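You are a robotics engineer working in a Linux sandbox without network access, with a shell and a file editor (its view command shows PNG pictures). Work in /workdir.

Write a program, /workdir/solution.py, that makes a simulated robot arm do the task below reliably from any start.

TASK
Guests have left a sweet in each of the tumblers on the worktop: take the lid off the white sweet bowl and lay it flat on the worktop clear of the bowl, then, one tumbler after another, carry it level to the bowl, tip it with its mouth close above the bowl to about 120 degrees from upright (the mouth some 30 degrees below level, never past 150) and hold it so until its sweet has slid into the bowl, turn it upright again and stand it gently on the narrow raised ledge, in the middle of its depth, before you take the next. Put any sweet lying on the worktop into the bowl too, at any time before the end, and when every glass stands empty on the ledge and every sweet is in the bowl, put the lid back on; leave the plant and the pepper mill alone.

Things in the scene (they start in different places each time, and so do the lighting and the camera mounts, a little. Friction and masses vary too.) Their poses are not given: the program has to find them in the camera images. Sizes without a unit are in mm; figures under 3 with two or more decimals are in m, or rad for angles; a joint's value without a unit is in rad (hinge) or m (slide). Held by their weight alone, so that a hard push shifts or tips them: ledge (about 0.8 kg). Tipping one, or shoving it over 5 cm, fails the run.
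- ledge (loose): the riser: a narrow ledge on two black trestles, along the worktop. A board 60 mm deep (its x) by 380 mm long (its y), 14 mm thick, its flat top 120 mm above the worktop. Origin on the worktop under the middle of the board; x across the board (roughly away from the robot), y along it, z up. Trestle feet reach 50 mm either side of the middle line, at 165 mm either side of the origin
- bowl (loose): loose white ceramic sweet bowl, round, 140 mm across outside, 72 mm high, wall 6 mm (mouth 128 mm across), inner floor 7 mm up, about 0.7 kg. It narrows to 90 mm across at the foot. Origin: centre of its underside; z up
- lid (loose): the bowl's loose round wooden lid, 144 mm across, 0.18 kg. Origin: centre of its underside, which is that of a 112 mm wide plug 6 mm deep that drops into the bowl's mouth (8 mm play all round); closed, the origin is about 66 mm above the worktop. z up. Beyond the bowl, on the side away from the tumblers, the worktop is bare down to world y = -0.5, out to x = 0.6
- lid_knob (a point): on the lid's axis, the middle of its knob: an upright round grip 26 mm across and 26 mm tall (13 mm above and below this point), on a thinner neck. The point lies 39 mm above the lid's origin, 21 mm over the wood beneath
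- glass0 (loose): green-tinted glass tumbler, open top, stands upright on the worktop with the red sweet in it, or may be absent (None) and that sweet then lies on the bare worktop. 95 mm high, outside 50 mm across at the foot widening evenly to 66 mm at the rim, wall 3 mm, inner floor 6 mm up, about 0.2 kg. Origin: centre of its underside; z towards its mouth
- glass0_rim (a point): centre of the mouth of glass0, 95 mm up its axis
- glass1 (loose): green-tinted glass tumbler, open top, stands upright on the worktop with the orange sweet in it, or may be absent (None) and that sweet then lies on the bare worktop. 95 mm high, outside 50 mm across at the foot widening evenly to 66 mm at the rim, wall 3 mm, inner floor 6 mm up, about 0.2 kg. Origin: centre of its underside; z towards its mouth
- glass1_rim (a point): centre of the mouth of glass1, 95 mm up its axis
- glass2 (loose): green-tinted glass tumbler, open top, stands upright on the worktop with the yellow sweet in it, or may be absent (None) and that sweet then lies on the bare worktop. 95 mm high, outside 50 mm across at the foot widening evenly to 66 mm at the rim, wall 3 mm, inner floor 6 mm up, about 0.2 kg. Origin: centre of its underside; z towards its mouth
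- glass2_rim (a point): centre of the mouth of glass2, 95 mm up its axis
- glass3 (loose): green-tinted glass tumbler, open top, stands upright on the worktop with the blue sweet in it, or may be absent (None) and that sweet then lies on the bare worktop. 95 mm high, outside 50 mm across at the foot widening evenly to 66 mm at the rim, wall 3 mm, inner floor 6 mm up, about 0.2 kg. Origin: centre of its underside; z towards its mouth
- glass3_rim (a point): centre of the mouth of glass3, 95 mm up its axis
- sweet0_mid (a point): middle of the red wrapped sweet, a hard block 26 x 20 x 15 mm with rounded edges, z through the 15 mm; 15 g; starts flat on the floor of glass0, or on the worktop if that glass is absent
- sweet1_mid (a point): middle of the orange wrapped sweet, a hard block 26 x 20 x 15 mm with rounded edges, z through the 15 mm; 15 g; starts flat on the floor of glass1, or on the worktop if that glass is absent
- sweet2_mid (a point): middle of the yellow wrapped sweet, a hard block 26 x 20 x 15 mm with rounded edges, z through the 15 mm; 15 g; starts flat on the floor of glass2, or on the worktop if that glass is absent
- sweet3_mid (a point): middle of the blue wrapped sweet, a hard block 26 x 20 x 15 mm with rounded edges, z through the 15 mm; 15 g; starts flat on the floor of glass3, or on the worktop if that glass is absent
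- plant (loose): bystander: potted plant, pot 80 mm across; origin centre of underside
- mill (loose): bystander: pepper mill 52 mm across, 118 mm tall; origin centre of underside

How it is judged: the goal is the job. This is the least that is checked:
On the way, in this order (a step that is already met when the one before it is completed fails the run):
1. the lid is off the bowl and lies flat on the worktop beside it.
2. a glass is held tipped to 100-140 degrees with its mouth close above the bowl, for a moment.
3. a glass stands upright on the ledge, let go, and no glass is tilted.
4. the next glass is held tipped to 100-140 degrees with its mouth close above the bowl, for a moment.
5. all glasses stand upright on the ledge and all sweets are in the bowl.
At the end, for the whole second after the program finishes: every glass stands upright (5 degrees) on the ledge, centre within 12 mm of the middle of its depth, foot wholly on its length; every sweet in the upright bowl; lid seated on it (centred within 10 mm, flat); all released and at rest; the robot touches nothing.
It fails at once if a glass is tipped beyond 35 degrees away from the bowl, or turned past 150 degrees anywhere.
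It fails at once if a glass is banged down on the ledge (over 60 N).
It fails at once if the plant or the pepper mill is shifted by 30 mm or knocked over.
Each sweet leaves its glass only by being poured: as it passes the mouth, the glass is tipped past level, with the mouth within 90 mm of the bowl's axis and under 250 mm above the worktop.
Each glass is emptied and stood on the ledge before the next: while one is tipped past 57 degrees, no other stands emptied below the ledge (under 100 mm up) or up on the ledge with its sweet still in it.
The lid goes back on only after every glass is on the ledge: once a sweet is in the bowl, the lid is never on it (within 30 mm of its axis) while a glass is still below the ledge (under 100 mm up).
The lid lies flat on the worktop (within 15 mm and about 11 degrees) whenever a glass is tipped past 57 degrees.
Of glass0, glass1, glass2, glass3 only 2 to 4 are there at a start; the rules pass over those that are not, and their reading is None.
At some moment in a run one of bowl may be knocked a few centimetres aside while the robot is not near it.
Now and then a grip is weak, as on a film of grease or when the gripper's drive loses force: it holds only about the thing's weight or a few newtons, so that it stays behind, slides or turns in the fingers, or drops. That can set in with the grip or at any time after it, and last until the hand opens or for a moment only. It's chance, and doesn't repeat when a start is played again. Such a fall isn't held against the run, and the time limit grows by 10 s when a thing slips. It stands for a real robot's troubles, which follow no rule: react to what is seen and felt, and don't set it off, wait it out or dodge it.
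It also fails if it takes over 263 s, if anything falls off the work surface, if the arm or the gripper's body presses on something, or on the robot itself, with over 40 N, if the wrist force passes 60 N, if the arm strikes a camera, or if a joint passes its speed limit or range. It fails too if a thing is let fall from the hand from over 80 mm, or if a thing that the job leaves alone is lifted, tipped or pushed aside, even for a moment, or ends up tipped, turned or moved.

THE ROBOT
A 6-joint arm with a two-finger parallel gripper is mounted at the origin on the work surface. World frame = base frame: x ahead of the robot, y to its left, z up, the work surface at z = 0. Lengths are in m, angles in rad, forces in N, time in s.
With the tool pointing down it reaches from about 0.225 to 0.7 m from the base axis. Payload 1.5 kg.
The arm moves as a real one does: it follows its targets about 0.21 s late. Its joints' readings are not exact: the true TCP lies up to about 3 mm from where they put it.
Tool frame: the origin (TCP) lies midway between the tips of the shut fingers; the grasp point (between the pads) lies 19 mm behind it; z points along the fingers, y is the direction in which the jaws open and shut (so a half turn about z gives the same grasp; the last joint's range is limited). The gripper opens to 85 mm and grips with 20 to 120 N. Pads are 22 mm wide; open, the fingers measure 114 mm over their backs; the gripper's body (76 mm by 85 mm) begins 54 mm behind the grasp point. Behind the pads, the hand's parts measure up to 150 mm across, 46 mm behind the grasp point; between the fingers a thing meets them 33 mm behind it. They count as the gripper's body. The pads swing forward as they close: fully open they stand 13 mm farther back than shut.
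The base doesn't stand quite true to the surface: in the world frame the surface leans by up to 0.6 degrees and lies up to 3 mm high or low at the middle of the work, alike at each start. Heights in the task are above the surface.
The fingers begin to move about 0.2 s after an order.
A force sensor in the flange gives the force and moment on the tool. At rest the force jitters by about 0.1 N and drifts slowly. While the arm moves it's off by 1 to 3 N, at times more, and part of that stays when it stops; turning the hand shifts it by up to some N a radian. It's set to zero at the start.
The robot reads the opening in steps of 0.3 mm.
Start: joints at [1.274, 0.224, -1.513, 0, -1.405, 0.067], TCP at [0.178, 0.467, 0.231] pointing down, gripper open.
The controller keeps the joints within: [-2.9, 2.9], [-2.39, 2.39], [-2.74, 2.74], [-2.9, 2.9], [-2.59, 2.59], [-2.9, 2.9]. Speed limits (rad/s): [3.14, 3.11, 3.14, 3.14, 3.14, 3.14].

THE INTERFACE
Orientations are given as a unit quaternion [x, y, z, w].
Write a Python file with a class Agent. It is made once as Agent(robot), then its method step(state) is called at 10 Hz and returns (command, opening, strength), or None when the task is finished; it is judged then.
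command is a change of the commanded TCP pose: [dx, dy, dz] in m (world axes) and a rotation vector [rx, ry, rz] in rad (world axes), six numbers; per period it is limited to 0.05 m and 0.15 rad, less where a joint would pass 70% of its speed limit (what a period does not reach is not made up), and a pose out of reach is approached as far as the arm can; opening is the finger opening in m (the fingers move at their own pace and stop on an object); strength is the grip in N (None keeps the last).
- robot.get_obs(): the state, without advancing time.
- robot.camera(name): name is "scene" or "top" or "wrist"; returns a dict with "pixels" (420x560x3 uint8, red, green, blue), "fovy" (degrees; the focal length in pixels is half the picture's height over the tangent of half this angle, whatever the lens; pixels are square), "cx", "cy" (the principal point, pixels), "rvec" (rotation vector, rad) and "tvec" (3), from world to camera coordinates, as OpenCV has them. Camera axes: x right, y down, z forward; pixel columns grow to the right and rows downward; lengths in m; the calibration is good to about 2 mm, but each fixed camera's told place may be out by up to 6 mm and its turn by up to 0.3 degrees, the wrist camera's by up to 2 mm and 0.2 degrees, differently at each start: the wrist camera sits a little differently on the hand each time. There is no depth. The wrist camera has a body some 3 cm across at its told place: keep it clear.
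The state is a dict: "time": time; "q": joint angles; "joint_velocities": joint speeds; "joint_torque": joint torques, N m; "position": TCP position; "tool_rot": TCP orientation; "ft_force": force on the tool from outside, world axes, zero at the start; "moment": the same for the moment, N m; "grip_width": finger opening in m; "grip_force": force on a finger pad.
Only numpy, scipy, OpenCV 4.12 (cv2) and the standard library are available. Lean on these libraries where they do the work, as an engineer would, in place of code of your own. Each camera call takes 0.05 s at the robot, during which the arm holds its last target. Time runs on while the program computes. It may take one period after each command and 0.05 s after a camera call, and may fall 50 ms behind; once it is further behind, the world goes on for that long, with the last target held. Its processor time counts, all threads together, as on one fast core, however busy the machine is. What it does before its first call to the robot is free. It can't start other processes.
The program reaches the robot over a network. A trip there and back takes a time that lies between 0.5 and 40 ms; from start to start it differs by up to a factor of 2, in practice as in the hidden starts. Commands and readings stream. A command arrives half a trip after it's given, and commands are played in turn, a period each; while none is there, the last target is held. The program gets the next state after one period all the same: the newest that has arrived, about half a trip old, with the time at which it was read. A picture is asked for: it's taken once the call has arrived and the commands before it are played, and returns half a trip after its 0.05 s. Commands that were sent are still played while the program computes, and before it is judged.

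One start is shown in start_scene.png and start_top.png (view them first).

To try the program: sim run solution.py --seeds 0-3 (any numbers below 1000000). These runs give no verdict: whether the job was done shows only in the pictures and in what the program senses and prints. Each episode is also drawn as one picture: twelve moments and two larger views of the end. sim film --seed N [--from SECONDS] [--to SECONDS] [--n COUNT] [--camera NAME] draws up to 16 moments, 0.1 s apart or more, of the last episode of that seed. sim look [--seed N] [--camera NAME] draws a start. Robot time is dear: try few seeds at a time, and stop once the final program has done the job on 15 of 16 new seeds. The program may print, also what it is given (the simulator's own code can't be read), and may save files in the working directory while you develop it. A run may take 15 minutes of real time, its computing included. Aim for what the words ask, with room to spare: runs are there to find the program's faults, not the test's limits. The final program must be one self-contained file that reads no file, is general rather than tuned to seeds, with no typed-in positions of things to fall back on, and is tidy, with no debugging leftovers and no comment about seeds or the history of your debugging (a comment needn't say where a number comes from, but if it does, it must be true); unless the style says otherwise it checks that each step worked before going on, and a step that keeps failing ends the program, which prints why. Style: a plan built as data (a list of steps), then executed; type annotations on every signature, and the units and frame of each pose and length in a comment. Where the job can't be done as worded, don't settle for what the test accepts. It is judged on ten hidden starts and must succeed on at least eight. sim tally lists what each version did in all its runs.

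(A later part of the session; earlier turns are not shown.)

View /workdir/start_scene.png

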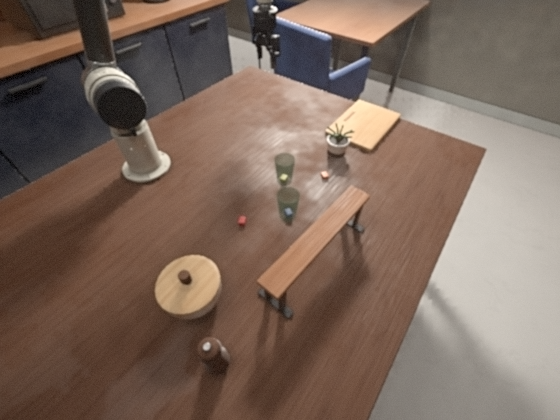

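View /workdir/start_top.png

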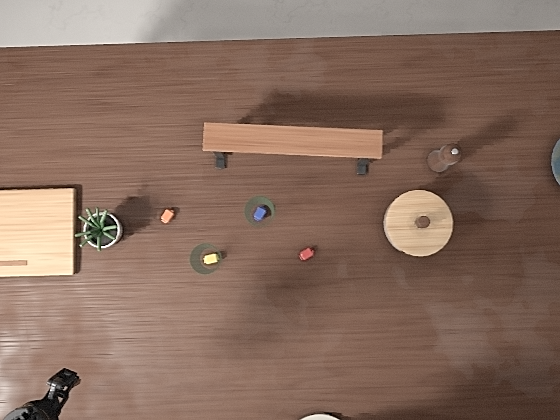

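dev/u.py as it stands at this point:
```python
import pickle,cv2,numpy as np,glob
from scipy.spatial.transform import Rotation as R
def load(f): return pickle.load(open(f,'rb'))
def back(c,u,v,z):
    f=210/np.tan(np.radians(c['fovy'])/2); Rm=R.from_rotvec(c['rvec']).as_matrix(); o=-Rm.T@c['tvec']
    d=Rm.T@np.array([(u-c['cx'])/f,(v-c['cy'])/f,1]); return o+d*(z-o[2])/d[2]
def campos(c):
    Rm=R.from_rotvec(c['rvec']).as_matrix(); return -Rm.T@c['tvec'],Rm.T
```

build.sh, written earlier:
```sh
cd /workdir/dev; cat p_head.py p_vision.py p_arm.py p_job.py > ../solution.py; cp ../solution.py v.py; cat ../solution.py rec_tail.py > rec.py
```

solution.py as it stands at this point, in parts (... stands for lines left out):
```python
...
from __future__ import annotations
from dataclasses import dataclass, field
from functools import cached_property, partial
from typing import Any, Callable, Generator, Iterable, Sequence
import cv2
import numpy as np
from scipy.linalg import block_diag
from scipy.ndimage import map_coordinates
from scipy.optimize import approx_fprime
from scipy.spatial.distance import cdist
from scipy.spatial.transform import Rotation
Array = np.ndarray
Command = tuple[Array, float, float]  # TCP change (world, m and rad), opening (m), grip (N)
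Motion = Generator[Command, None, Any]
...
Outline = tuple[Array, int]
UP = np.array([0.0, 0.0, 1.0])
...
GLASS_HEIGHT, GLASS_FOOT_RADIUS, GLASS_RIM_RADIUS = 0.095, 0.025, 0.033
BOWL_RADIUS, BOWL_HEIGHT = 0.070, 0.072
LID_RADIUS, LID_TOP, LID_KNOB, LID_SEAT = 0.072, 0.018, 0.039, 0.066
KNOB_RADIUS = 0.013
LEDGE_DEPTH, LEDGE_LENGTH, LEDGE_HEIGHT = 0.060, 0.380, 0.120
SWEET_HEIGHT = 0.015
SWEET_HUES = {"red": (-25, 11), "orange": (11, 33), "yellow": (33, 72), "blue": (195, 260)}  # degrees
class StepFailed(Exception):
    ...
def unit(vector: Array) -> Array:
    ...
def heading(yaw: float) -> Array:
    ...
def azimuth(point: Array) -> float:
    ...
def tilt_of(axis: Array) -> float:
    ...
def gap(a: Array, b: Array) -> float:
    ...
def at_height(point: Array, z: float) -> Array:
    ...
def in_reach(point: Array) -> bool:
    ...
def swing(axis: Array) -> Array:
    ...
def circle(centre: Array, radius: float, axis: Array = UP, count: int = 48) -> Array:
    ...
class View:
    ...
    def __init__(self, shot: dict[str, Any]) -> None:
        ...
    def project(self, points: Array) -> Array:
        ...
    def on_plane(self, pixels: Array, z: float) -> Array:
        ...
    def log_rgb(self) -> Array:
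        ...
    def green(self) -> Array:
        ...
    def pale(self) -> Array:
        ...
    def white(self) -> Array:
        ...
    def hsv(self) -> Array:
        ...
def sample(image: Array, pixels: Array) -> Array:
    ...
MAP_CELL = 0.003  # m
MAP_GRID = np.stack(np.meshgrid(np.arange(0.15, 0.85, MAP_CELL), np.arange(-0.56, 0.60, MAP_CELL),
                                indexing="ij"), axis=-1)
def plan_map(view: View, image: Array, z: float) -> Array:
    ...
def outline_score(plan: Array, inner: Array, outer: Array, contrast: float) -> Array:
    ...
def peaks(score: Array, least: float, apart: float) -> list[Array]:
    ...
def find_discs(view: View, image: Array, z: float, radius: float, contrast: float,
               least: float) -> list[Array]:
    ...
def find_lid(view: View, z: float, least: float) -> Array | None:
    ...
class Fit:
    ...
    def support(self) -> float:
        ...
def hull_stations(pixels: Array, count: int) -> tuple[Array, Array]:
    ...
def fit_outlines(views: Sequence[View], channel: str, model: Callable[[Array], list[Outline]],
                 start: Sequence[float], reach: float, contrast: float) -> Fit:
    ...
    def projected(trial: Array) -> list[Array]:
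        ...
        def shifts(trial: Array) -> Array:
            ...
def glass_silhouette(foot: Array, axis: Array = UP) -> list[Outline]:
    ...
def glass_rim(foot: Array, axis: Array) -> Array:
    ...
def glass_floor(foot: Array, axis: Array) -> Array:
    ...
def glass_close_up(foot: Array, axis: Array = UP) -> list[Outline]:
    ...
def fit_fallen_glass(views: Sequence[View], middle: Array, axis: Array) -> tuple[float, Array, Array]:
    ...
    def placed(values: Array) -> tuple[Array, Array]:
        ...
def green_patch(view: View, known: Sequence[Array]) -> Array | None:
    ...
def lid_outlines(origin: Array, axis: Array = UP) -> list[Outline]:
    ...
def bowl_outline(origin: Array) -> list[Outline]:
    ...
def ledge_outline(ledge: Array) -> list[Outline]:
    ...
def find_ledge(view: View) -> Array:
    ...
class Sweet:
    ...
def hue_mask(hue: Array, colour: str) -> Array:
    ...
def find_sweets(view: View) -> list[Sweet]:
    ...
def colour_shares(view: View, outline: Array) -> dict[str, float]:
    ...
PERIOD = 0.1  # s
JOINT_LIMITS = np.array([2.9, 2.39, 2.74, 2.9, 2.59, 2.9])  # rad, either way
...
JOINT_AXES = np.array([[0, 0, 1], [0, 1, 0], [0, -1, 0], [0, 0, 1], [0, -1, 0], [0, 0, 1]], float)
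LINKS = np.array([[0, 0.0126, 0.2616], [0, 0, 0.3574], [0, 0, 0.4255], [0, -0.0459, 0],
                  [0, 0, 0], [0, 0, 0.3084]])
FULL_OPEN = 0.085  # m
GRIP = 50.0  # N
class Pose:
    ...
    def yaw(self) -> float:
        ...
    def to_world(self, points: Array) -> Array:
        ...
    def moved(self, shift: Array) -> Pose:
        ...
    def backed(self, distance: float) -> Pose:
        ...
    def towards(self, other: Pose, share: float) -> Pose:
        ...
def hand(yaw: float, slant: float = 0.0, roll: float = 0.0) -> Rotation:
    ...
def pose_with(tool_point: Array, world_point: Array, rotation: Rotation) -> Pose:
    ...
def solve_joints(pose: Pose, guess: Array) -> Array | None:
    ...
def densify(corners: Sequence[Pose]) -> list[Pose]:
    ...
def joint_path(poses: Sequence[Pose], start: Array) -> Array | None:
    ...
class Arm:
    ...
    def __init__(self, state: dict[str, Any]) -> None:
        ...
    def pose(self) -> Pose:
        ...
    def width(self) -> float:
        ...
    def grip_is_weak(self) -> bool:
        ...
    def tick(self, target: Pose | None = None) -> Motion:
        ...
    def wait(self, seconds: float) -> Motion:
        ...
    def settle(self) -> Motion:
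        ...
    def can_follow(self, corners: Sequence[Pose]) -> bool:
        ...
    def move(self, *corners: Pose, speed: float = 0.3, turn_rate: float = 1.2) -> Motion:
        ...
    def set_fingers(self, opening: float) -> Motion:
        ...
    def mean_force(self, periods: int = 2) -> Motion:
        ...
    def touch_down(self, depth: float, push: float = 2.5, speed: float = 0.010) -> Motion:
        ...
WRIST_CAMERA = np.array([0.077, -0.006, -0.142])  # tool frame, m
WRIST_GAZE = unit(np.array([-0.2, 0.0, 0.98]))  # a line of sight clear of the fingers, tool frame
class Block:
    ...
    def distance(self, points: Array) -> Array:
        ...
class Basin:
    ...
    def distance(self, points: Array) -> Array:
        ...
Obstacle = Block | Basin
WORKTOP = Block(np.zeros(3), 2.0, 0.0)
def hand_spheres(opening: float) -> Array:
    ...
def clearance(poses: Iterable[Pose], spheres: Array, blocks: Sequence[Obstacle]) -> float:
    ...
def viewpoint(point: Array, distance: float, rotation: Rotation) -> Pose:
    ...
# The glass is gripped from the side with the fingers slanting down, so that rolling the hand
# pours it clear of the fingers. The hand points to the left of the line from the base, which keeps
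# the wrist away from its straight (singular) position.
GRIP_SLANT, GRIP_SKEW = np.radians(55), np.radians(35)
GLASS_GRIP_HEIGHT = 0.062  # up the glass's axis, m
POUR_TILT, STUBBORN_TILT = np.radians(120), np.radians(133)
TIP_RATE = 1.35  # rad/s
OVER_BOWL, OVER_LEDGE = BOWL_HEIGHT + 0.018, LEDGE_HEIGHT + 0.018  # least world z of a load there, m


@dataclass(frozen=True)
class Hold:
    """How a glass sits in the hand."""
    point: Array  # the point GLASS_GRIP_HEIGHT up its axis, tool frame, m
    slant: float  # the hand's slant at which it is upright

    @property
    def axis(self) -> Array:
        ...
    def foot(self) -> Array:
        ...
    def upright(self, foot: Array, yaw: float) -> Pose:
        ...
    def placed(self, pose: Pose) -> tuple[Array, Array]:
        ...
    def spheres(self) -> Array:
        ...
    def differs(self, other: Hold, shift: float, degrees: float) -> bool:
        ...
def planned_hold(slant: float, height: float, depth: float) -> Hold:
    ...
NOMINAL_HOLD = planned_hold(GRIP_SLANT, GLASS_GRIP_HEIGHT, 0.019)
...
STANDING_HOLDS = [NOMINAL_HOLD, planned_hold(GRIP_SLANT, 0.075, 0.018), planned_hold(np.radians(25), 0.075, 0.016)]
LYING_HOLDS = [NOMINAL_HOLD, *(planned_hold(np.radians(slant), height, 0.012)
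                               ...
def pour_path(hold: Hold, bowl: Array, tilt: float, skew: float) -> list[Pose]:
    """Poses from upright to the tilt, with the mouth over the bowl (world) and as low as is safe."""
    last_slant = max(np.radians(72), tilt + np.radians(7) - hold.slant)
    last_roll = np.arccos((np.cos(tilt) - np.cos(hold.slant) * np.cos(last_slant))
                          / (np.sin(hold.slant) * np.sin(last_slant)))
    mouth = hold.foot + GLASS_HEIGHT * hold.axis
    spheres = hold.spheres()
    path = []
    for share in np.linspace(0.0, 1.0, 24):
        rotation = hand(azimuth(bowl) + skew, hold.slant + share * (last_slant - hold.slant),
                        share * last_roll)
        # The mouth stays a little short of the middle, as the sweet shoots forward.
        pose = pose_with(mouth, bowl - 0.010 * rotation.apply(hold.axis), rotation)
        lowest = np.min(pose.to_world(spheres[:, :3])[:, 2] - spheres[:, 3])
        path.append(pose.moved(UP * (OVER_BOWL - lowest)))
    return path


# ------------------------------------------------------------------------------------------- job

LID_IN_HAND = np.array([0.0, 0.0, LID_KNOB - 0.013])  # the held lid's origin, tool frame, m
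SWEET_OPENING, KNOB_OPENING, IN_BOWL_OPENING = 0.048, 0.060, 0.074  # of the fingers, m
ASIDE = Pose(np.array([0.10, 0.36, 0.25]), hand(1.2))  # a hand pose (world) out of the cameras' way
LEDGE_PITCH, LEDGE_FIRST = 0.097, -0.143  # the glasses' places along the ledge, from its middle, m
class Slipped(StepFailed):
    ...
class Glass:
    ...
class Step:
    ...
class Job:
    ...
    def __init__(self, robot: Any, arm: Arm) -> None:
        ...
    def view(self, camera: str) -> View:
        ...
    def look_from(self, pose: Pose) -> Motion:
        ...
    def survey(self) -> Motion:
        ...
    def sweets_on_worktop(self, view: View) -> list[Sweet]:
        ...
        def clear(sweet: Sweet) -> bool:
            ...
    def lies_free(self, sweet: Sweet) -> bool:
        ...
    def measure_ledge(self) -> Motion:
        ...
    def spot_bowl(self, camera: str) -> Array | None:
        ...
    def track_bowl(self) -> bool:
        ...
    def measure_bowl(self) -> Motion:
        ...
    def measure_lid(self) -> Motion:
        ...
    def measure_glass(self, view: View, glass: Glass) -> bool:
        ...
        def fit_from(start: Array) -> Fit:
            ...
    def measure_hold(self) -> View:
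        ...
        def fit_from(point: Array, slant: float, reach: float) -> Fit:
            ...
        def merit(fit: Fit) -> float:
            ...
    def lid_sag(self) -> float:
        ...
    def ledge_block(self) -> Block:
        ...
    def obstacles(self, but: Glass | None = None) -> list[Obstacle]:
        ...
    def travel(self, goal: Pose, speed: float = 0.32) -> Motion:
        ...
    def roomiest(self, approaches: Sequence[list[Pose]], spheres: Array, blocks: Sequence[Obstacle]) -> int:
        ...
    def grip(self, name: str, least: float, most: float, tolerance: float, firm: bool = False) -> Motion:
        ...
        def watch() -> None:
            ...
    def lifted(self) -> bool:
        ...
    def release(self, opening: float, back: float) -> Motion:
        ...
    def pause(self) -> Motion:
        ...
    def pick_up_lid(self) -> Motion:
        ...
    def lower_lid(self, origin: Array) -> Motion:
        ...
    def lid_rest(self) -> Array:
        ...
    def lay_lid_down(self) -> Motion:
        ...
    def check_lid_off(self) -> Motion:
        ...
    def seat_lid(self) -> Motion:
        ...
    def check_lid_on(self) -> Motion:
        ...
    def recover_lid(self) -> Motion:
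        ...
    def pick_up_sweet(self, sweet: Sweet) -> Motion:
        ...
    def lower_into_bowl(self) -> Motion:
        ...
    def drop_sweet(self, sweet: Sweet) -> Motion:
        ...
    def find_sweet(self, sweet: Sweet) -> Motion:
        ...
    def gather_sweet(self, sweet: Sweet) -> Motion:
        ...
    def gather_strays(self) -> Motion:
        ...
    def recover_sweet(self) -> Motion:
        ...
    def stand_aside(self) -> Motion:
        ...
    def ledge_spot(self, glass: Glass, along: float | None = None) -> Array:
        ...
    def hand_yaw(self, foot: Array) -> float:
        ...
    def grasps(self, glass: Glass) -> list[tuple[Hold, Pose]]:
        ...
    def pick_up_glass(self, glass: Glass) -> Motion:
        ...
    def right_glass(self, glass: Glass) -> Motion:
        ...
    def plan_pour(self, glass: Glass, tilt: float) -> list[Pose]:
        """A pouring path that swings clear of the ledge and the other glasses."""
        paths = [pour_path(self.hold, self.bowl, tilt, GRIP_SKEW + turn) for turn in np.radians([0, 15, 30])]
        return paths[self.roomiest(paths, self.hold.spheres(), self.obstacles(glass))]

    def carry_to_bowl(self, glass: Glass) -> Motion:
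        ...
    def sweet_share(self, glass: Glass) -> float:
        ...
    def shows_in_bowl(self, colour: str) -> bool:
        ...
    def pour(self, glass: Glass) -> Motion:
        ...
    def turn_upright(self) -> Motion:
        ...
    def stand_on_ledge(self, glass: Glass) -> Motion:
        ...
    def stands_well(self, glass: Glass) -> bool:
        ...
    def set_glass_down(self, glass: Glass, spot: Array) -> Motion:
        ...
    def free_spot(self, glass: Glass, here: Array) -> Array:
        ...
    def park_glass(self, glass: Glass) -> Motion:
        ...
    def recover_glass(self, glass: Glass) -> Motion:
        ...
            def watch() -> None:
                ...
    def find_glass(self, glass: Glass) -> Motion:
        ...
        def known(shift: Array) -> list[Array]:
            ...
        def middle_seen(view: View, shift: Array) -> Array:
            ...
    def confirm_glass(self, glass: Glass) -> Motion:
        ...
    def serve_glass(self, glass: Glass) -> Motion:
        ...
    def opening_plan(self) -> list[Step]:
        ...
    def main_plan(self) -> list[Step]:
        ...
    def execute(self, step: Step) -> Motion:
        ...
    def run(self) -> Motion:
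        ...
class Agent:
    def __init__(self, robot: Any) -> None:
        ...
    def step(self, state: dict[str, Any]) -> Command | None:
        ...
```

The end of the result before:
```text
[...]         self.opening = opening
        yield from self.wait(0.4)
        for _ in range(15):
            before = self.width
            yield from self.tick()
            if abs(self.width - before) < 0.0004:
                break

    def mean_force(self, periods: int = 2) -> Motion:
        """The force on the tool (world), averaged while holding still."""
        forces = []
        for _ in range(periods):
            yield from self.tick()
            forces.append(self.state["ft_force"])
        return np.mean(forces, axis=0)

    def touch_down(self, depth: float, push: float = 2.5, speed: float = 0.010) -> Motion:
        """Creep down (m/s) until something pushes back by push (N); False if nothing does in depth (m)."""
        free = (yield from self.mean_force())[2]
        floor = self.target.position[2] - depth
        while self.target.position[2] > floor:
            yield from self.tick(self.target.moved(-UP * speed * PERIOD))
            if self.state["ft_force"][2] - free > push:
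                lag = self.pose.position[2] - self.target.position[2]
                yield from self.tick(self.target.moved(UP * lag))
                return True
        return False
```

```bash
cd /workdir/dev; cat > g1.py <<'E'
from v import *
import v
bowl=np.array([0.42,-0.15,0.])
h=NOMINAL_HOLD
for tilt in (POUR_TILT,STUBBORN_TILT):
  p=pour_path(h,bowl,tilt,GRIP_SKEW)
  S=h.spheres(); nh=len(hand_spheres(.06))
  print(len(S),nh)
  for pose in p[::2]+[p[-1]]:
    f,a=h.placed(pose); rim=circle(f+.095*a,.033,a); lip=rim[rim[:,2].argmin()]
    W=pose.to_world(S[:,:3]); low=W[:,2]-S[:,3]
    # lowest possible
    dz=0
    while clearance([pose.moved(-UP*dz)],S,[Basin(bowl),WORKTOP])>0.012: dz+=.001
    print('tilt %5.1f lip z %.0f r %.0f mouth z %.0f handlow %.0f (#%d) clear hand %.0f glass %.0f  can lower %.0f'%(np.degrees(tilt_of(a)),lip[2]*1e3,gap(lip,bowl)*1e3,(f+.095*a)[2]*1e3,low[:nh].min()*1e3,low[:nh].argmin(),clearance([pose],S[:nh],[Basin(bowl)])*1e3,clearance([pose],S[nh:],[Basin(bowl)])*1e3,dz*1e3))
E
python3 g1.py; grep -n "def glass_silhouette" -A14 p_vision.py; cat ana.py | head -40; ls -t rec | head -20
```

```bash
cd /workdir; sim film --seed 310 --from 31.5 --to 36 --n 16
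```

```text
43 19
tilt   0.0 lip z 185 r 33 mouth z 185 handlow 137 (#7) clear hand 70 glass 44  can lower 76
tilt  10.9 lip z 182 r 31 mouth z 188 handlow 134 (#0) clear hand 72 glass 35  can lower 68
tilt  21.9 lip z 175 r 27 mouth z 187 handlow 128 (#0) clear hand 74 glass 34  can lower 25
tilt  33.1 lip z 165 r 22 mouth z 183 handlow 121 (#0) clear hand 63 glass 29  can lower 20
tilt  44.2 lip z 152 r 17 mouth z 175 handlow 113 (#0) clear hand 51 glass 21  can lower 11
tilt  55.4 lip z 137 r 11 mouth z 164 handlow 103 (#0) clear hand 38 glass 19  can lower 8
tilt  66.4 lip z 120 r 4 mouth z 150 handlow 93 (#0) clear hand 25 glass 26  can lower 14
tilt  77.3 lip z 110 r 3 mouth z 142 handlow 90 (#5) clear hand 19 glass 38  can lower 8
tilt  88.0 lip z 103 r 9 mouth z 136 handlow 90 (#5) clear hand 18 glass 51  can lower 7
tilt  98.1 lip z 95 r 15 mouth z 128 handlow 90 (#5) clear hand 18 glass 51  can lower 7
tilt 107.7 lip z 89 r 20 mouth z 121 handlow 92 (#2) clear hand 21 glass 45  can lower 9
tilt 116.2 lip z 90 r 24 mouth z 119 handlow 100 (#2) clear hand 29 glass 44  can lower 19
tilt 120.0 lip z 90 r 25 mouth z 119 handlow 94 (#18) clear hand 33 glass 43  can lower 23
43 19
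tilt   0.0 lip z 185 r 33 mouth z 185 handlow 137 (#7) clear hand 70 glass 44  can lower 76
tilt  11.4 lip z 181 r 30 mouth z 188 handlow 133 (#0) clear hand 72 glass 35  can lower 66
tilt  23.1 lip z 174 r 26 mouth z 187 handlow 128 (#0) clear hand 72 glass 33  can lower 25
tilt  35.0 lip z 163 r 21 mouth z 182 handlow 120 (#0) clear hand 59 glass 28  can lower 20
tilt  47.0 lip z 149 r 15 mouth z 173 handlow 110 (#0) clear hand 45 glass 19  can lower 8
tilt  59.1 lip z 132 r 8 mouth z 160 handlow 99 (#5) clear hand 31 glass 20  can lower 11
tilt  71.3 lip z 120 r 1 mouth z 151 handlow 90 (#5) clear hand 22 glass 35  can lower 12
tilt  83.3 lip z 115 r 6 mouth z 148 handlow 90 (#5) clear hand 20 glass 53  can lower 9
tilt  95.3 lip z 109 r 13 mouth z 142 handlow 90 (#5) clear hand 19 glass 61  can lower 7
tilt 106.9 lip z 101 r 19 mouth z 133 handlow 90 (#5) clear hand 18 glass 53  can lower 7
tilt 118.1 lip z 93 r 24 mouth z 122 handlow 90 (#5) clear hand 18 glass 45  can lower 7
tilt 128.4 lip z 109 r 28 mouth z 135 handlow 90 (#18) clear hand 33 glass 53  can lower 32
tilt 133.0 lip z 117 r 30 mouth z 141 handlow 90 (#18) clear hand 33 glass 58  can lower 44
186:def glass_silhouette(foot: Array, axis: Array = UP) -> list[Outline]:
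187-    return [(np.vstack([circle(foot, GLASS_FOOT_RADIUS, axis),
188-                        circle(foot + GLASS_HEIGHT * axis, GLASS_RIM_RADIUS, axis)]), 1)]
189-
190-
191-def glass_rim(foot: Array, axis: Array) -> Array:
192-    return circle(foot + GLASS_HEIGHT * axis, GLASS_RIM_RADIUS, axis)
193-
194-
195-def glass_floor(foot: Array, axis: Array) -> Array:
196-    return circle(foot + 0.006 * axis, 0.0225, axis)
197-
198-
199-def glass_close_up(foot: Array, axis: Array = UP) -> list[Outline]:
200-    """Rim, silhouette and the clear floor, as the wrist camera sees them."""
import sys
from u import *
np.set_printoptions(precision=1,suppress=True,linewidth=200)
def dump(f,t0,t1,k=1):
    log,pics=load(f)
    for t,s,p,o in log[::k]:
        if t0<=s['time']<=t1: print(round(s['time'],1),t[-40:],s['position']*1000,round(p[2]*1000,1),s['ft_force'],o,round(s['grip_width']*1000,1),round(s['grip_force'],1))
def summ(f):
    log,pics=load(f); print(f)
    seg=[]
    for l in log+[('',log[-1][1],0,1)]:
        if l[3]==0: seg.append(l)
        elif seg:
            s=seg[9:] or seg; w=np.array([x[1]['grip_width'] for x in s])*1000; g=np.array([x[1]['grip_force'] for x in s])
            print('   grip %.1f-%.1f'%(seg[0][1]['time'],seg[-1][1]['time']),seg[0][0].split('/')[-3],'w %.1f-%.1f F %.0f-%.0f'%(w.min(),w.max(),g.min(),g.max())); seg=[]
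    F=np.array([np.linalg.norm(l[1]['ft_force']) for l in log]); pk=[]
    while F.max()>17: i=F.argmax(); pk.append((round(log[i][1]['time'],1),round(F[i]),log[i][0][-32:])); F[max(0,i-15):i+15]=0
    print('   ',pk)
if __name__=='__main__':
    if len(sys.argv)>2 and not sys.argv[2].endswith('pkl'): dump(sys.argv[1],*map(float,sys.argv[2:4]),*map(int,sys.argv[4:]))
    else:
        for f in sys.argv[1:]: summ(f)
093145_951.pkl
092942_489.pkl
092751_951.pkl
092622_951.pkl
092423_489.pkl
091900_271.pkl
091844_448.pkl
091841_108.pkl
091824_468.pkl
091324_284.pkl
091302_597.pkl
091255_265.pkl
091207_108.pkl
090833_333.pkl
090821_106.pkl
090648_665.pkl
090627_399.pkl
090618_634.pkl
090618_577.pkl
090140_489.pkl
```

```text
picture: /workdir/pics/part_9_310.png
```

View /workdir/pics/part_9_310.png

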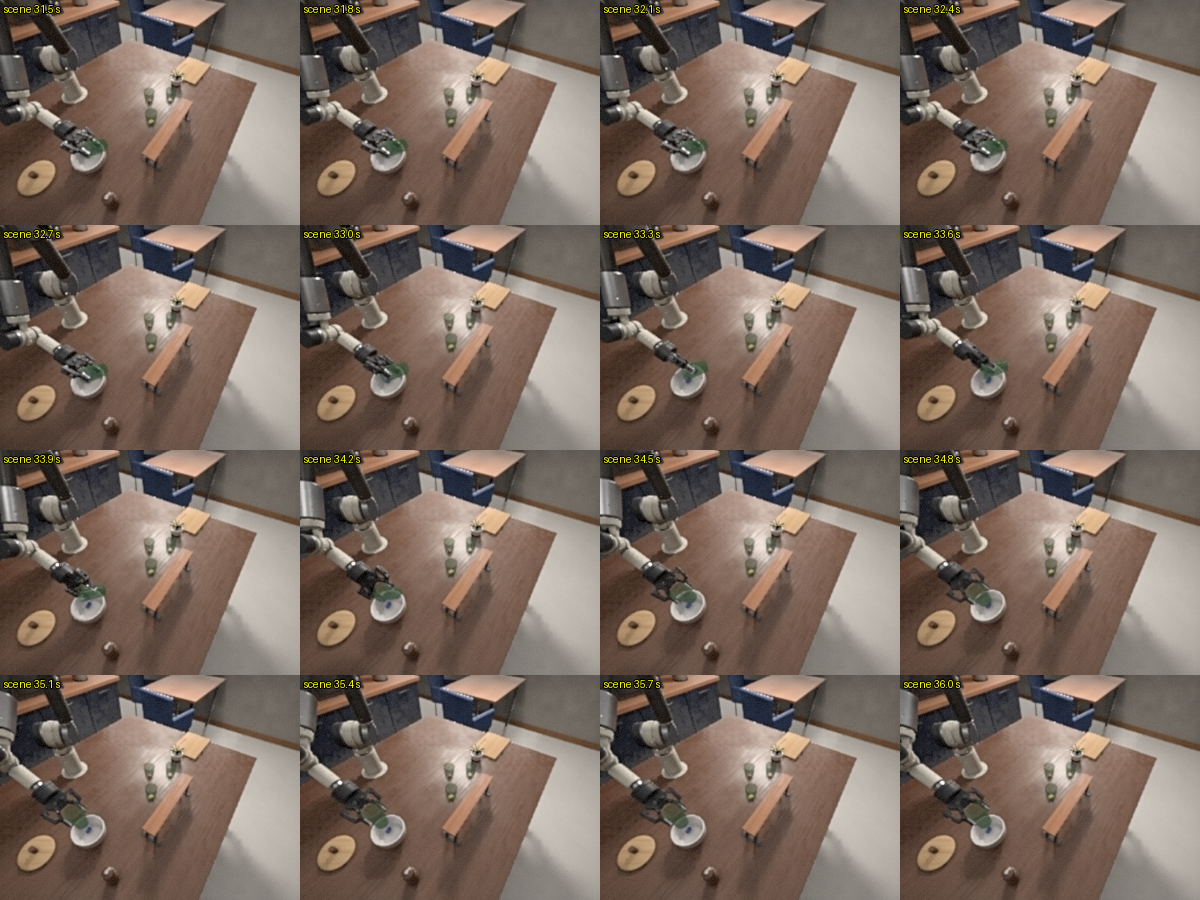

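```bash
cd /workdir/dev; cp ../solution.py solution_v24.py; python3 - <<'E'
s=open('p_job.py').read()
old=s[s.index("        lowest = np.min(pose.to_world(spheres[:, :3])[:, 2] - spheres[:, 3])\n"):s.index("    return path\n")]
new='''        lowest = np.min(pose.to_world(spheres[:, :3])[:, 2] - spheres[:, 3])
        pose = pose.moved(UP * (OVER_BOWL - lowest))
        # Towards the end the lip sinks to the rim, as far as the hand has room, for a short fall.
        room = min(glass_rim(*hold.placed(pose))[:, 2].min() - POUR_LIP,
                   clearance([pose], spheres, [Basin(bowl)]) - POUR_CLEARANCE)
        path.append(pose.moved(-UP * room * np.interp(share, [0.45, 0.7], [0.0, 1.0])))
'''
s=s.replace(old,new)
s=s.replace('''OVER_BOWL, OVER_LEDGE = BOWL_HEIGHT + 0.018, LEDGE_HEIGHT + 0.018  # least world z of a load there, m
''','''OVER_BOWL, OVER_LEDGE = BOWL_HEIGHT + 0.018, LEDGE_HEIGHT + 0.018  # least world z of a load there, m
POUR_LIP = BOWL_HEIGHT + 0.002  # least world z of the tipped glass's lip, m
POUR_CLEARANCE = 0.012  # least distance of the hand and the tipped glass from the bowl, m
''')
s=s.replace('''        return paths[self.roomiest(paths, self.hold.spheres(), self.obstacles(glass))]
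''','''        blocks = [block for block in self.obstacles(glass) if not isinstance(block, Basin)]
        return paths[self.roomiest(paths, self.hold.spheres(), blocks)]
''')
open('p_job.py','w').write(s)
E
. ./build.sh; python3 g1.py
cat > g2.py <<'E'
from v import *
import time
bowl=np.array([0.42,-0.15,0.]); h=NOMINAL_HOLD
t=time.process_time(); pour_path(h,bowl,POUR_TILT,GRIP_SKEW); print(time.process_time()-t)
for tilt in (POUR_TILT,STUBBORN_TILT):
 for pw in (1,2,3):
  ls=max(np.radians(72), tilt + np.radians(7) - h.slant)
  lr=np.arccos((np.cos(tilt) - np.cos(h.slant) * np.cos(ls))/ (np.sin(h.slant) * np.sin(ls)))
  S=h.spheres(); out=[]
  for sh in np.linspace(0,1,24)[14:]:
    R=hand(azimuth(bowl)+GRIP_SKEW,h.slant+sh**pw*(ls-h.slant),sh*lr)
    pose=pose_with(h.foot+.095*h.axis,bowl-.01*R.apply(h.axis)+.25*UP,R)
    while clearance([pose],S,[Basin(bowl)])>.012 and glass_rim(*h.placed(pose))[:,2].min()>.074: pose=pose.moved(-.001*UP)
    out.append('%.0f:%.0f'%(np.degrees(tilt_of(h.placed(pose)[1])),glass_rim(*h.placed(pose))[:,2].min()*1e3))
  print(pw,*out)
E
python3 g2.py
```

```text
43 19
tilt   0.0 lip z 185 r 33 mouth z 185 handlow 137 (#7) clear hand 70 glass 44  can lower 76
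tilt  10.9 lip z 182 r 31 mouth z 188 handlow 134 (#0) clear hand 72 glass 35  can lower 68
tilt  21.9 lip z 175 r 27 mouth z 187 handlow 128 (#0) clear hand 74 glass 34  can lower 25
tilt  33.1 lip z 165 r 22 mouth z 183 handlow 121 (#0) clear hand 63 glass 29  can lower 20
tilt  44.2 lip z 152 r 17 mouth z 175 handlow 113 (#0) clear hand 51 glass 21  can lower 11
tilt  55.4 lip z 137 r 11 mouth z 164 handlow 103 (#0) clear hand 38 glass 19  can lower 8
tilt  66.4 lip z 116 r 4 mouth z 147 handlow 90 (#0) clear hand 21 glass 23  can lower 10
tilt  77.3 lip z 106 r 3 mouth z 138 handlow 85 (#5) clear hand 15 glass 35  can lower 3
tilt  88.0 lip z 97 r 9 mouth z 130 handlow 84 (#5) clear hand 12 glass 47  can lower 1
tilt  98.1 lip z 89 r 15 mouth z 122 handlow 84 (#5) clear hand 12 glass 48  can lower 1
tilt 107.7 lip z 80 r 20 mouth z 112 handlow 83 (#2) clear hand 12 glass 40  can lower 1
tilt 116.2 lip z 74 r 24 mouth z 104 handlow 84 (#2) clear hand 14 glass 36  can lower 3
tilt 120.0 lip z 74 r 25 mouth z 103 handlow 78 (#18) clear hand 18 glass 36  can lower 7
43 19
tilt   0.0 lip z 185 r 33 mouth z 185 handlow 137 (#7) clear hand 70 glass 44  can lower 76
tilt  11.4 lip z 181 r 30 mouth z 188 handlow 133 (#0) clear hand 72 glass 35  can lower 66
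tilt  23.1 lip z 174 r 26 mouth z 187 handlow 128 (#0) clear hand 72 glass 33  can lower 25
tilt  35.0 lip z 163 r 21 mouth z 182 handlow 120 (#0) clear hand 59 glass 28  can lower 20
tilt  47.0 lip z 149 r 15 mouth z 173 handlow 110 (#0) clear hand 45 glass 19  can lower 8
tilt  59.1 lip z 132 r 8 mouth z 160 handlow 99 (#5) clear hand 31 glass 20  can lower 11
tilt  71.3 lip z 117 r 1 mouth z 148 handlow 87 (#5) clear hand 19 glass 33  can lower 9
tilt  83.3 lip z 110 r 6 mouth z 143 handlow 85 (#5) clear hand 15 glass 49  can lower 4
tilt  95.3 lip z 102 r 13 mouth z 135 handlow 83 (#5) clear hand 12 glass 56  can lower 1
tilt 106.9 lip z 95 r 19 mouth z 127 handlow 84 (#5) clear hand 12 glass 49  can lower 1
tilt 118.1 lip z 87 r 24 mouth z 116 handlow 84 (#5) clear hand 12 glass 42  can lower 1
tilt 128.4 lip z 88 r 28 mouth z 114 handlow 69 (#18) clear hand 21 glass 40  can lower 11
tilt 133.0 lip z 96 r 30 mouth z 120 handlow 69 (#18) clear hand 20 glass 43  can lower 24
0.0038615379999999977
1 77:103 83:100 88:97 93:93 98:89 103:84 108:80 112:75 116:74 120:73
2 75:100 80:97 86:94 91:90 96:86 101:83 106:78 111:74 116:74 120:73
3 74:98 79:95 84:92 89:89 95:85 100:81 105:77 110:74 115:73 120:73
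1 83:106 89:104 95:101 101:99 107:94 113:90 118:87 123:82 128:77 133:74
2 79:102 85:99 91:97 97:95 103:91 109:87 116:84 121:80 127:76 133:74
3 77:99 83:97 89:94 95:91 101:87 107:84 113:82 120:78 126:75 133:74
```

```bash
cd /workdir; diff dev/solution_v24.py solution.py; awk 'length>120' solution.py; sim run solution.py --seeds 400-403 > dev/final3.txt 2>&1; grep -v "done: \(surv\|meas\|see that\|take\|put the loose\|empty\)" dev/final3.txt; sim tally | tail -2
```

```text
653a654,655
> POUR_LIP = BOWL_HEIGHT + 0.002  # least world z of the tipped glass's lip, m
> POUR_CLEARANCE = 0.012  # least distance of the hand and the tipped glass from the bowl, m
718c720,724
<         path.append(pose.moved(UP * (OVER_BOWL - lowest)))
---
>         pose = pose.moved(UP * (OVER_BOWL - lowest))
>         # Towards the end the lip sinks to the rim, as far as the hand has room, for a short fall.
>         room = min(glass_rim(*hold.placed(pose))[:, 2].min() - POUR_LIP,
>                    clearance([pose], spheres, [Basin(bowl)]) - POUR_CLEARANCE)
>         path.append(pose.moved(-UP * room * np.interp(share, [0.45, 0.7], [0.0, 1.0])))
1262c1268,1269
<         return paths[self.roomiest(paths, self.hold.spheres(), self.obstacles(glass))]
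---
>         blocks = [block for block in self.obstacles(glass) if not isinstance(block, Basin)]
>         return paths[self.roomiest(paths, self.hold.spheres(), blocks)]
seed 400: ran (128.14 s, 0.1 s of it while the program computed)
  peaks (forces smoothed over 0.04 s; joint_speed as a share of its limit): {'wrist_N': 15.76, 'joint_speed': 0.51}
  printed:
    126.8 s  done: put the lid back on
seed 401: ran (136.97 s, 0.17 s of it while the program computed)
  peaks (forces smoothed over 0.04 s; joint_speed as a share of its limit): {'wrist_N': 12.18, 'joint_speed': 0.51}
  printed:
     45.5 s  failed: empty the glass with the blue sweet and stand it on the ledge: the glass slips in the fingers
    135.6 s  done: put the lid back on
seed 402: ran (141.92 s, 0.12 s of it while the program computed)
  peaks (forces smoothed over 0.04 s; joint_speed as a share of its limit): {'wrist_N': 19.75, 'joint_speed': 0.52}
  printed:
      9.3 s  failed: take the lid off: the lid slid down in the fingers
    140.6 s  done: put the lid back on
seed 403: ran (140.7 s, 0.15 s of it while the program computed)
  peaks (forces smoothed over 0.04 s; joint_speed as a share of its limit): {'wrist_N': 14.41, 'joint_speed': 0.51}
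  printed:
     96.7 s  failed: empty the glass with the orange sweet and stand it on the ledge: the glass slips in the fingers
    139.3 s  done: put the lid back on
seed 400 drawn, picture: /workdir/pics/film_108_400.png
seed 401 drawn, picture: /workdir/pics/film_108_401.png
seed 402 drawn, picture: /workdir/pics/film_108_402.png
seed 403 drawn, picture: /workdir/pics/film_108_403.png
4 run
version 24, solution.py: 16 runs, on seeds 300-315; peak wrist force 22 N, highest fall 84 mm, largest shift of a thing to be left alone 0 mm
version 25, solution.py as it stands: 4 runs, on seeds 400-403; peak wrist force 20 N, highest fall 53 mm, largest shift of a thing to be left alone 0 mm
```

```bash
cd /workdir; sim run dev/rec.py --seeds 403 | tail -30; cd dev; f=rec/$(ls -t rec | head -1); python3 ana.py $f; python3 - <<E
from u import *
np.set_printoptions(precision=1,suppress=True,linewidth=200)
log,pics=load("$f")
seg=[l for l in log if '/pour' in l[0] or l[0].startswith('pour')]
t0=seg[0][1]['time']
for l in seg:
    if l[1]['time']<t0+7.5: print(round(l[1]['time'],1),l[0][-22:],l[1]['position']*1000,l[1]['ft_force'],np.array(l[1]['moment']))
print('max F in pours',max(np.linalg.norm(l[1]['ft_force']) for l in seg))
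E
```

```bash
cd /workdir; sed -n '/seed 401: /,/seed 402: /p' dev/final3.txt; sim film --seed 401 --from 30.6 --to 33.6 --n 16 --camera wrist
```

```text
seed 403: ran (151.32 s, 0.14 s of it while the program computed)
  peaks (forces smoothed over 0.04 s; joint_speed as a share of its limit): {'wrist_N': 11.59, 'joint_speed': 0.52}
  printed:
      0.1 s  done: survey the worktop
      3.3 s  done: measure the ledge
       lid z 0.1
     17.4 s  done: take the lid off
     19.3 s  done: measure the bowl
       share blue [0.29, 0.0] [0.013, 0.038]
     43.5 s  done: empty the glass with the blue sweet and stand it on the ledge
       share yellow [0.3, 0.0] [0.0, 0.087]
     68.9 s  done: empty the glass with the yellow sweet and stand it on the ledge
       share red [0.28, 0.0] [0.012, 0.087]
     92.4 s  done: empty the glass with the red sweet and stand it on the ledge
    102.7 s  failed: empty the glass with the orange sweet and stand it on the ledge: the glass moved in the fingers on the way to the bowl
       share orange [0.33, 0.0] [0.0, 0.104]
    133.1 s  done: empty the glass with the orange sweet and stand it on the ledge
    135.5 s  done: see that every sweet is in the bowl
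    135.5 s  done: see that glass 1 still stands on the ledge
    135.5 s  done: see that glass 2 still stands on the ledge
    135.5 s  done: see that glass 3 still stands on the ledge
    135.5 s  done: see that glass 4 still stands on the ledge
       lid z -0.8
    149.8 s  done: put the lid back on
    REC /workdir/dev/rec/095131_695.pkl miss [[-0.0, 0.2, -1.5], [-0.5, 0.4, 0.0], [-0.3, 1.0, 0.8], [0.6, 0.3, 1.0]] lid [-0.4 -1.8  0.1]
seed 403 drawn, picture: /workdir/pics/film_109_403.png
1 run
rec/095131_695.pkl
   grip 7.4-14.5 grip w 24.6-24.6 F 49-50
   grip 23.8-41.4 grip w 60.0-60.0 F 53-54
   grip 47.3-66.8 grip w 59.3-59.7 F 53-54
   grip 72.9-90.3 grip w 60.0-60.0 F 53-54
   grip 96.7-108.4 grip w 60.0-61.4 F 39-54
   grip 113.2-131.1 grip w 61.1-61.4 F 54-55
   grip 139.4-146.8 grip w 24.6-24.6 F 49-50
    []
28.3 serve_glass/pour/move [ 532.6 -217.9  141.2] [ 0.6  0.9 -2.3] [-0.2  0.8  0. ]
28.5 serve_glass/pour/move [ 532.8 -218.5  141.2] [ 1.   1.1 -2.4] [-0.2  0.8  0. ]
28.6 serve_glass/pour/move [ 532.8 -218.7  141.2] [ 0.5  1.1 -2.4] [-0.2  0.8  0. ]
28.7 serve_glass/pour/move [ 532.9 -218.8  141.2] [ 0.5  0.9 -2.6] [-0.2  0.9  0. ]
28.8 serve_glass/pour/move [ 533.9 -218.9  142.2] [ 0.2  1.2 -2.5] [-0.2  0.8  0. ]
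28.9 serve_glass/pour/move [ 534.8 -218.2  143.2] [ 0.5  0.4 -2.1] [-0.2  0.8  0. ]
29.0 serve_glass/pour/move [ 534.7 -215.8  143.8] [ 0.   0.2 -2.1] [-0.2  0.8  0. ]
29.1 serve_glass/pour/move [ 534.9 -213.2  144.9] [ 1.   0.7 -2.4] [-0.2  0.8 -0. ]
29.2 serve_glass/pour/move [ 535.4 -210.4  145.5] [ 1.9 -0.  -1.6] [-0.2  0.8 -0.1]
29.3 serve_glass/pour/move [ 536.5 -206.2  145.9] [ 1.3  0.2 -1.8] [-0.2  0.8 -0. ]
29.4 serve_glass/pour/move [ 538.2 -202.4  147.1] [ 1.9 -0.4 -1.4] [-0.2  0.8 -0. ]
29.5 serve_glass/pour/move [ 540.1 -199.1  147.3] [ 1.5 -0.1 -0.2] [-0.2  0.8 -0. ]
29.6 serve_glass/pour/move [ 541.9 -195.9  144.9] [ 1.7 -1.6 -0.7] [-0.2  0.8 -0.1]
29.7 serve_glass/pour/move [ 543.9 -192.9  141.3] [ 3.  -2.3  0.1] [-0.2  0.7 -0.1]
29.8 serve_glass/pour/move [ 546.2 -190.   136.2] [ 2.1 -2.2  0.1] [-0.2  0.8 -0.1]
29.9 serve_glass/pour/move [ 548.5 -187.3  130.5] [ 2.1 -2.1 -1.3] [-0.3  0.8 -0.1]
30.0 serve_glass/pour/move [ 550.9 -185.1  126.9] [ 1.9 -2.3 -1. ] [-0.3  0.8 -0.1]
30.1 serve_glass/pour/move [ 553.1 -183.9  125.4] [ 2.2 -3.   0.3] [-0.3  0.8 -0.1]
30.2 serve_glass/pour/move [ 554.6 -183.4  123.7] [ 0.8 -3.1  0.4] [-0.3  0.8 -0.2]
30.3 serve_glass/pour/move [ 555.6 -183.1  121.5] [ 1.  -2.8 -0.3] [-0.3  0.8 -0.2]
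30.4 serve_glass/pour/move [ 556.7 -183.6  119.1] [ 1.6 -3.1 -0.5] [-0.3  0.8 -0.2]
30.5 serve_glass/pour/move [ 558.8 -185.7  117.2] [ 1.8 -5.1 -1.2] [-0.3  0.8 -0.2]
30.6 serve_glass/pour/move [ 560.6 -188.2  114.8] [ 1.4 -4.7 -1.2] [-0.3  0.9 -0.2]
30.7 serve_glass/pour/move [ 561.9 -190.9  112.7] [ 1.5 -5.3 -1.9] [-0.3  0.9 -0.2]
30.8 serve_glass/pour/move [ 563.1 -193.4  112.1] [ 0.8 -4.5 -2.7] [-0.3  0.9 -0.2]
30.9 serve_glass/pour/wait [ 563.9 -195.4  112.3] [ 1.9 -4.9 -1.4] [-0.3  0.9 -0.2]
31.0 serve_glass/pour/wait [ 564.3 -196.4  112.5] [ 2.2 -6.  -2.2] [-0.3  0.9 -0.3]
31.1 serve_glass/pour/wait [ 564.6 -196.3  113.4] [ 1.8 -5.2 -2.4] [-0.3  0.9 -0.2]
31.2 serve_glass/pour/wait [ 564.8 -196.2  114. ] [ 1.6 -5.6 -2.7] [-0.3  0.9 -0.2]
31.3 serve_glass/pour/wait [ 564.8 -196.1  114.3] [ 1.7 -5.8 -2.6] [-0.3  0.9 -0.3]
31.4 serve_glass/pour/wait [ 564.9 -196.   114.5] [ 1.7 -6.2 -3. ] [-0.3  0.9 -0.3]
31.5 serve_glass/pour/wait [ 564.9 -195.9  114.6] [ 1.4 -6.  -2.9] [-0.3  1.  -0.3]
31.6 serve_glass/pour/wait [ 564.9 -195.9  114.7] [ 1.3 -6.  -2.9] [-0.3  1.  -0.3]
31.7 serve_glass/pour/wait [ 564.9 -195.9  114.7] [ 1.2 -5.8 -3.1] [-0.3  0.9 -0.3]
31.8 serve_glass/pour/wait [ 564.9 -195.9  114.7] [ 1.5 -5.9 -3.1] [-0.3  1.  -0.3]
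31.9 pour/turn_upright/move [ 564.9 -195.8  114.7] [ 1.  -5.7 -3.1] [-0.3  1.  -0.2]
32.1 pour/turn_upright/move [ 564.9 -195.8  114.8] [ 1.1 -5.7 -2.9] [-0.3  1.  -0.3]
32.2 pour/turn_upright/move [ 564.9 -195.8  114.7] [ 1.1 -6.  -3. ] [-0.3  0.9 -0.3]
32.3 pour/turn_upright/move [ 564.9 -195.8  114.8] [ 1.1 -6.2 -2.6] [-0.4  0.9 -0.3]
32.4 pour/turn_upright/move [ 564.9 -195.8  114.8] [ 1.8 -5.9 -2.4] [-0.3  0.9 -0.3]
32.5 pour/turn_upright/move [ 565.2 -197.   115. ] [ 1.1 -5.5 -2. ] [-0.3  0.9 -0.3]
32.6 pour/turn_upright/move [ 564.4 -195.5  115.7] [ 1.1 -4.7 -2.6] [-0.3  0.9 -0.2]
32.7 pour/turn_upright/move [ 562.9 -192.5  117.2] [ 2.5 -4.8 -2.8] [-0.3  0.9 -0.2]
32.8 pour/turn_upright/move [ 561.4 -189.9  119.7] [ 2.1 -5.3 -0.9] [-0.3  0.9 -0.2]
32.9 pour/turn_upright/move [ 559.8 -187.6  121.8] [ 2.8 -5.  -0.6] [-0.3  0.8 -0.2]
33.0 pour/turn_upright/move [ 557.9 -185.9  123.3] [ 2.7 -4.1 -1.1] [-0.3  0.8 -0.2]
33.1 pour/turn_upright/move [ 555.9 -184.7  124.2] [ 2.  -4.4 -0.1] [-0.3  0.8 -0.2]
33.2 pour/turn_upright/move [ 553.8 -184.1  124.8] [ 2.2 -3.6 -1. ] [-0.3  0.8 -0.2]
33.3 pour/turn_upright/move [ 551.6 -184.   125.5] [ 2.5 -3.8  0.5] [-0.3  0.8 -0.2]
33.4 pour/turn_upright/move [ 549.2 -184.4  127.9] [ 2.8 -2.4 -0.4] [-0.3  0.8 -0.1]
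33.5 pour/turn_upright/move [ 546.5 -184.8  132.1] [ 2.1 -1.  -0.6] [-0.2  0.8 -0.1]
33.6 pour/turn_upright/move [ 543.2 -185.3  135.6] [ 1.8 -2.2 -0.2] [-0.2  0.8 -0.1]
33.7 pour/turn_upright/move [ 540.3 -186.7  138.1] [ 1.7 -0.7 -0.3] [-0.2  0.8 -0. ]
33.8 pour/turn_upright/move [ 538.6 -189.6  141.1] [ 1.5  1.2 -0.9] [-0.2  0.8 -0. ]
33.9 pour/turn_upright/move [ 537.1 -192.5  143.1] [ 1.7 -0.1 -1.8] [-0.2  0.8  0. ]
34.0 pour/turn_upright/move [ 535.8 -195.5  144.2] [ 2.   0.  -0.8] [-0.2  0.8  0. ]
34.1 pour/turn_upright/move [ 534.9 -198.7  144.6] [ 1.1  0.2 -1.1] [-0.2  0.8 -0. ]
34.2 pour/turn_upright/move [ 534.2 -202.2  144.5] [ 1.4  0.5 -0.6] [-0.2  0.8  0. ]
34.3 pour/turn_upright/move [ 534.1 -206.1  145.1] [ 0.7  0.5 -1.7] [-0.2  0.8  0. ]
34.4 pour/turn_upright/move [ 534.  -210.5  146. ] [ 1.1  0.8 -2.4] [-0.2  0.8  0. ]
34.5 pour/turn_upright/move [ 532.7 -214.1  148.1] [ 0.9  0.5 -3.4] [-0.2  0.9  0. ]
34.6 pour/turn_upright/move [ 532.  -218.8  159.6] [-0.2  1.3 -3.2] [-0.2  0.9 -0. ]
34.7 rn_upright/settle/wait [ 532.1 -220.6  173.1] [ 1.   0.4 -1.9] [-0.2  0.8 -0. ]
34.8 rn_upright/settle/wait [ 532.3 -220.4  181.8] [ 0.7  1.3 -2.3] [-0.1  0.8  0. ]
34.9 rn_upright/settle/wait [ 532.4 -219.5  185.8] [ 0.1  0.  -3.1] [-0.2  0.8 -0. ]
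35.0 ur/turn_upright/settle [ 532.5 -218.9  187.1] [ 0.1  0.4 -3.6] [-0.2  0.9  0. ]
35.1 ur/turn_upright/settle [ 532.6 -218.5  187.7] [-0.1  0.9 -3.7] [-0.2  0.9  0. ]
max F in pours 7.0984322161044195
```

```text
seed 401: ran (136.97 s, 0.17 s of it while the program computed)
  peaks (forces smoothed over 0.04 s; joint_speed as a share of its limit): {'wrist_N': 12.18, 'joint_speed': 0.51}
  printed:
      0.1 s  done: survey the worktop
      3.4 s  done: measure the ledge
     17.4 s  done: take the lid off
     19.4 s  done: measure the bowl
     39.4 s  done: put the loose orange sweet in the bowl
     45.5 s  failed: empty the glass with the blue sweet and stand it on the ledge: the glass slips in the fingers
     73.8 s  done: empty the glass with the blue sweet and stand it on the ledge
     96.1 s  done: empty the glass with the yellow sweet and stand it on the ledge
    119.2 s  done: empty the glass with the red sweet and stand it on the ledge
    121.7 s  done: see that every sweet is in the bowl
    121.7 s  done: see that glass 1 still stands on the ledge
    121.7 s  done: see that glass 2 still stands on the ledge
    121.7 s  done: see that glass 3 still stands on the ledge
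    135.6 s  done: put the lid back on
seed 402: ran (141.92 s, 0.12 s of it while the program computed)
picture: /workdir/pics/part_10_401.png
```

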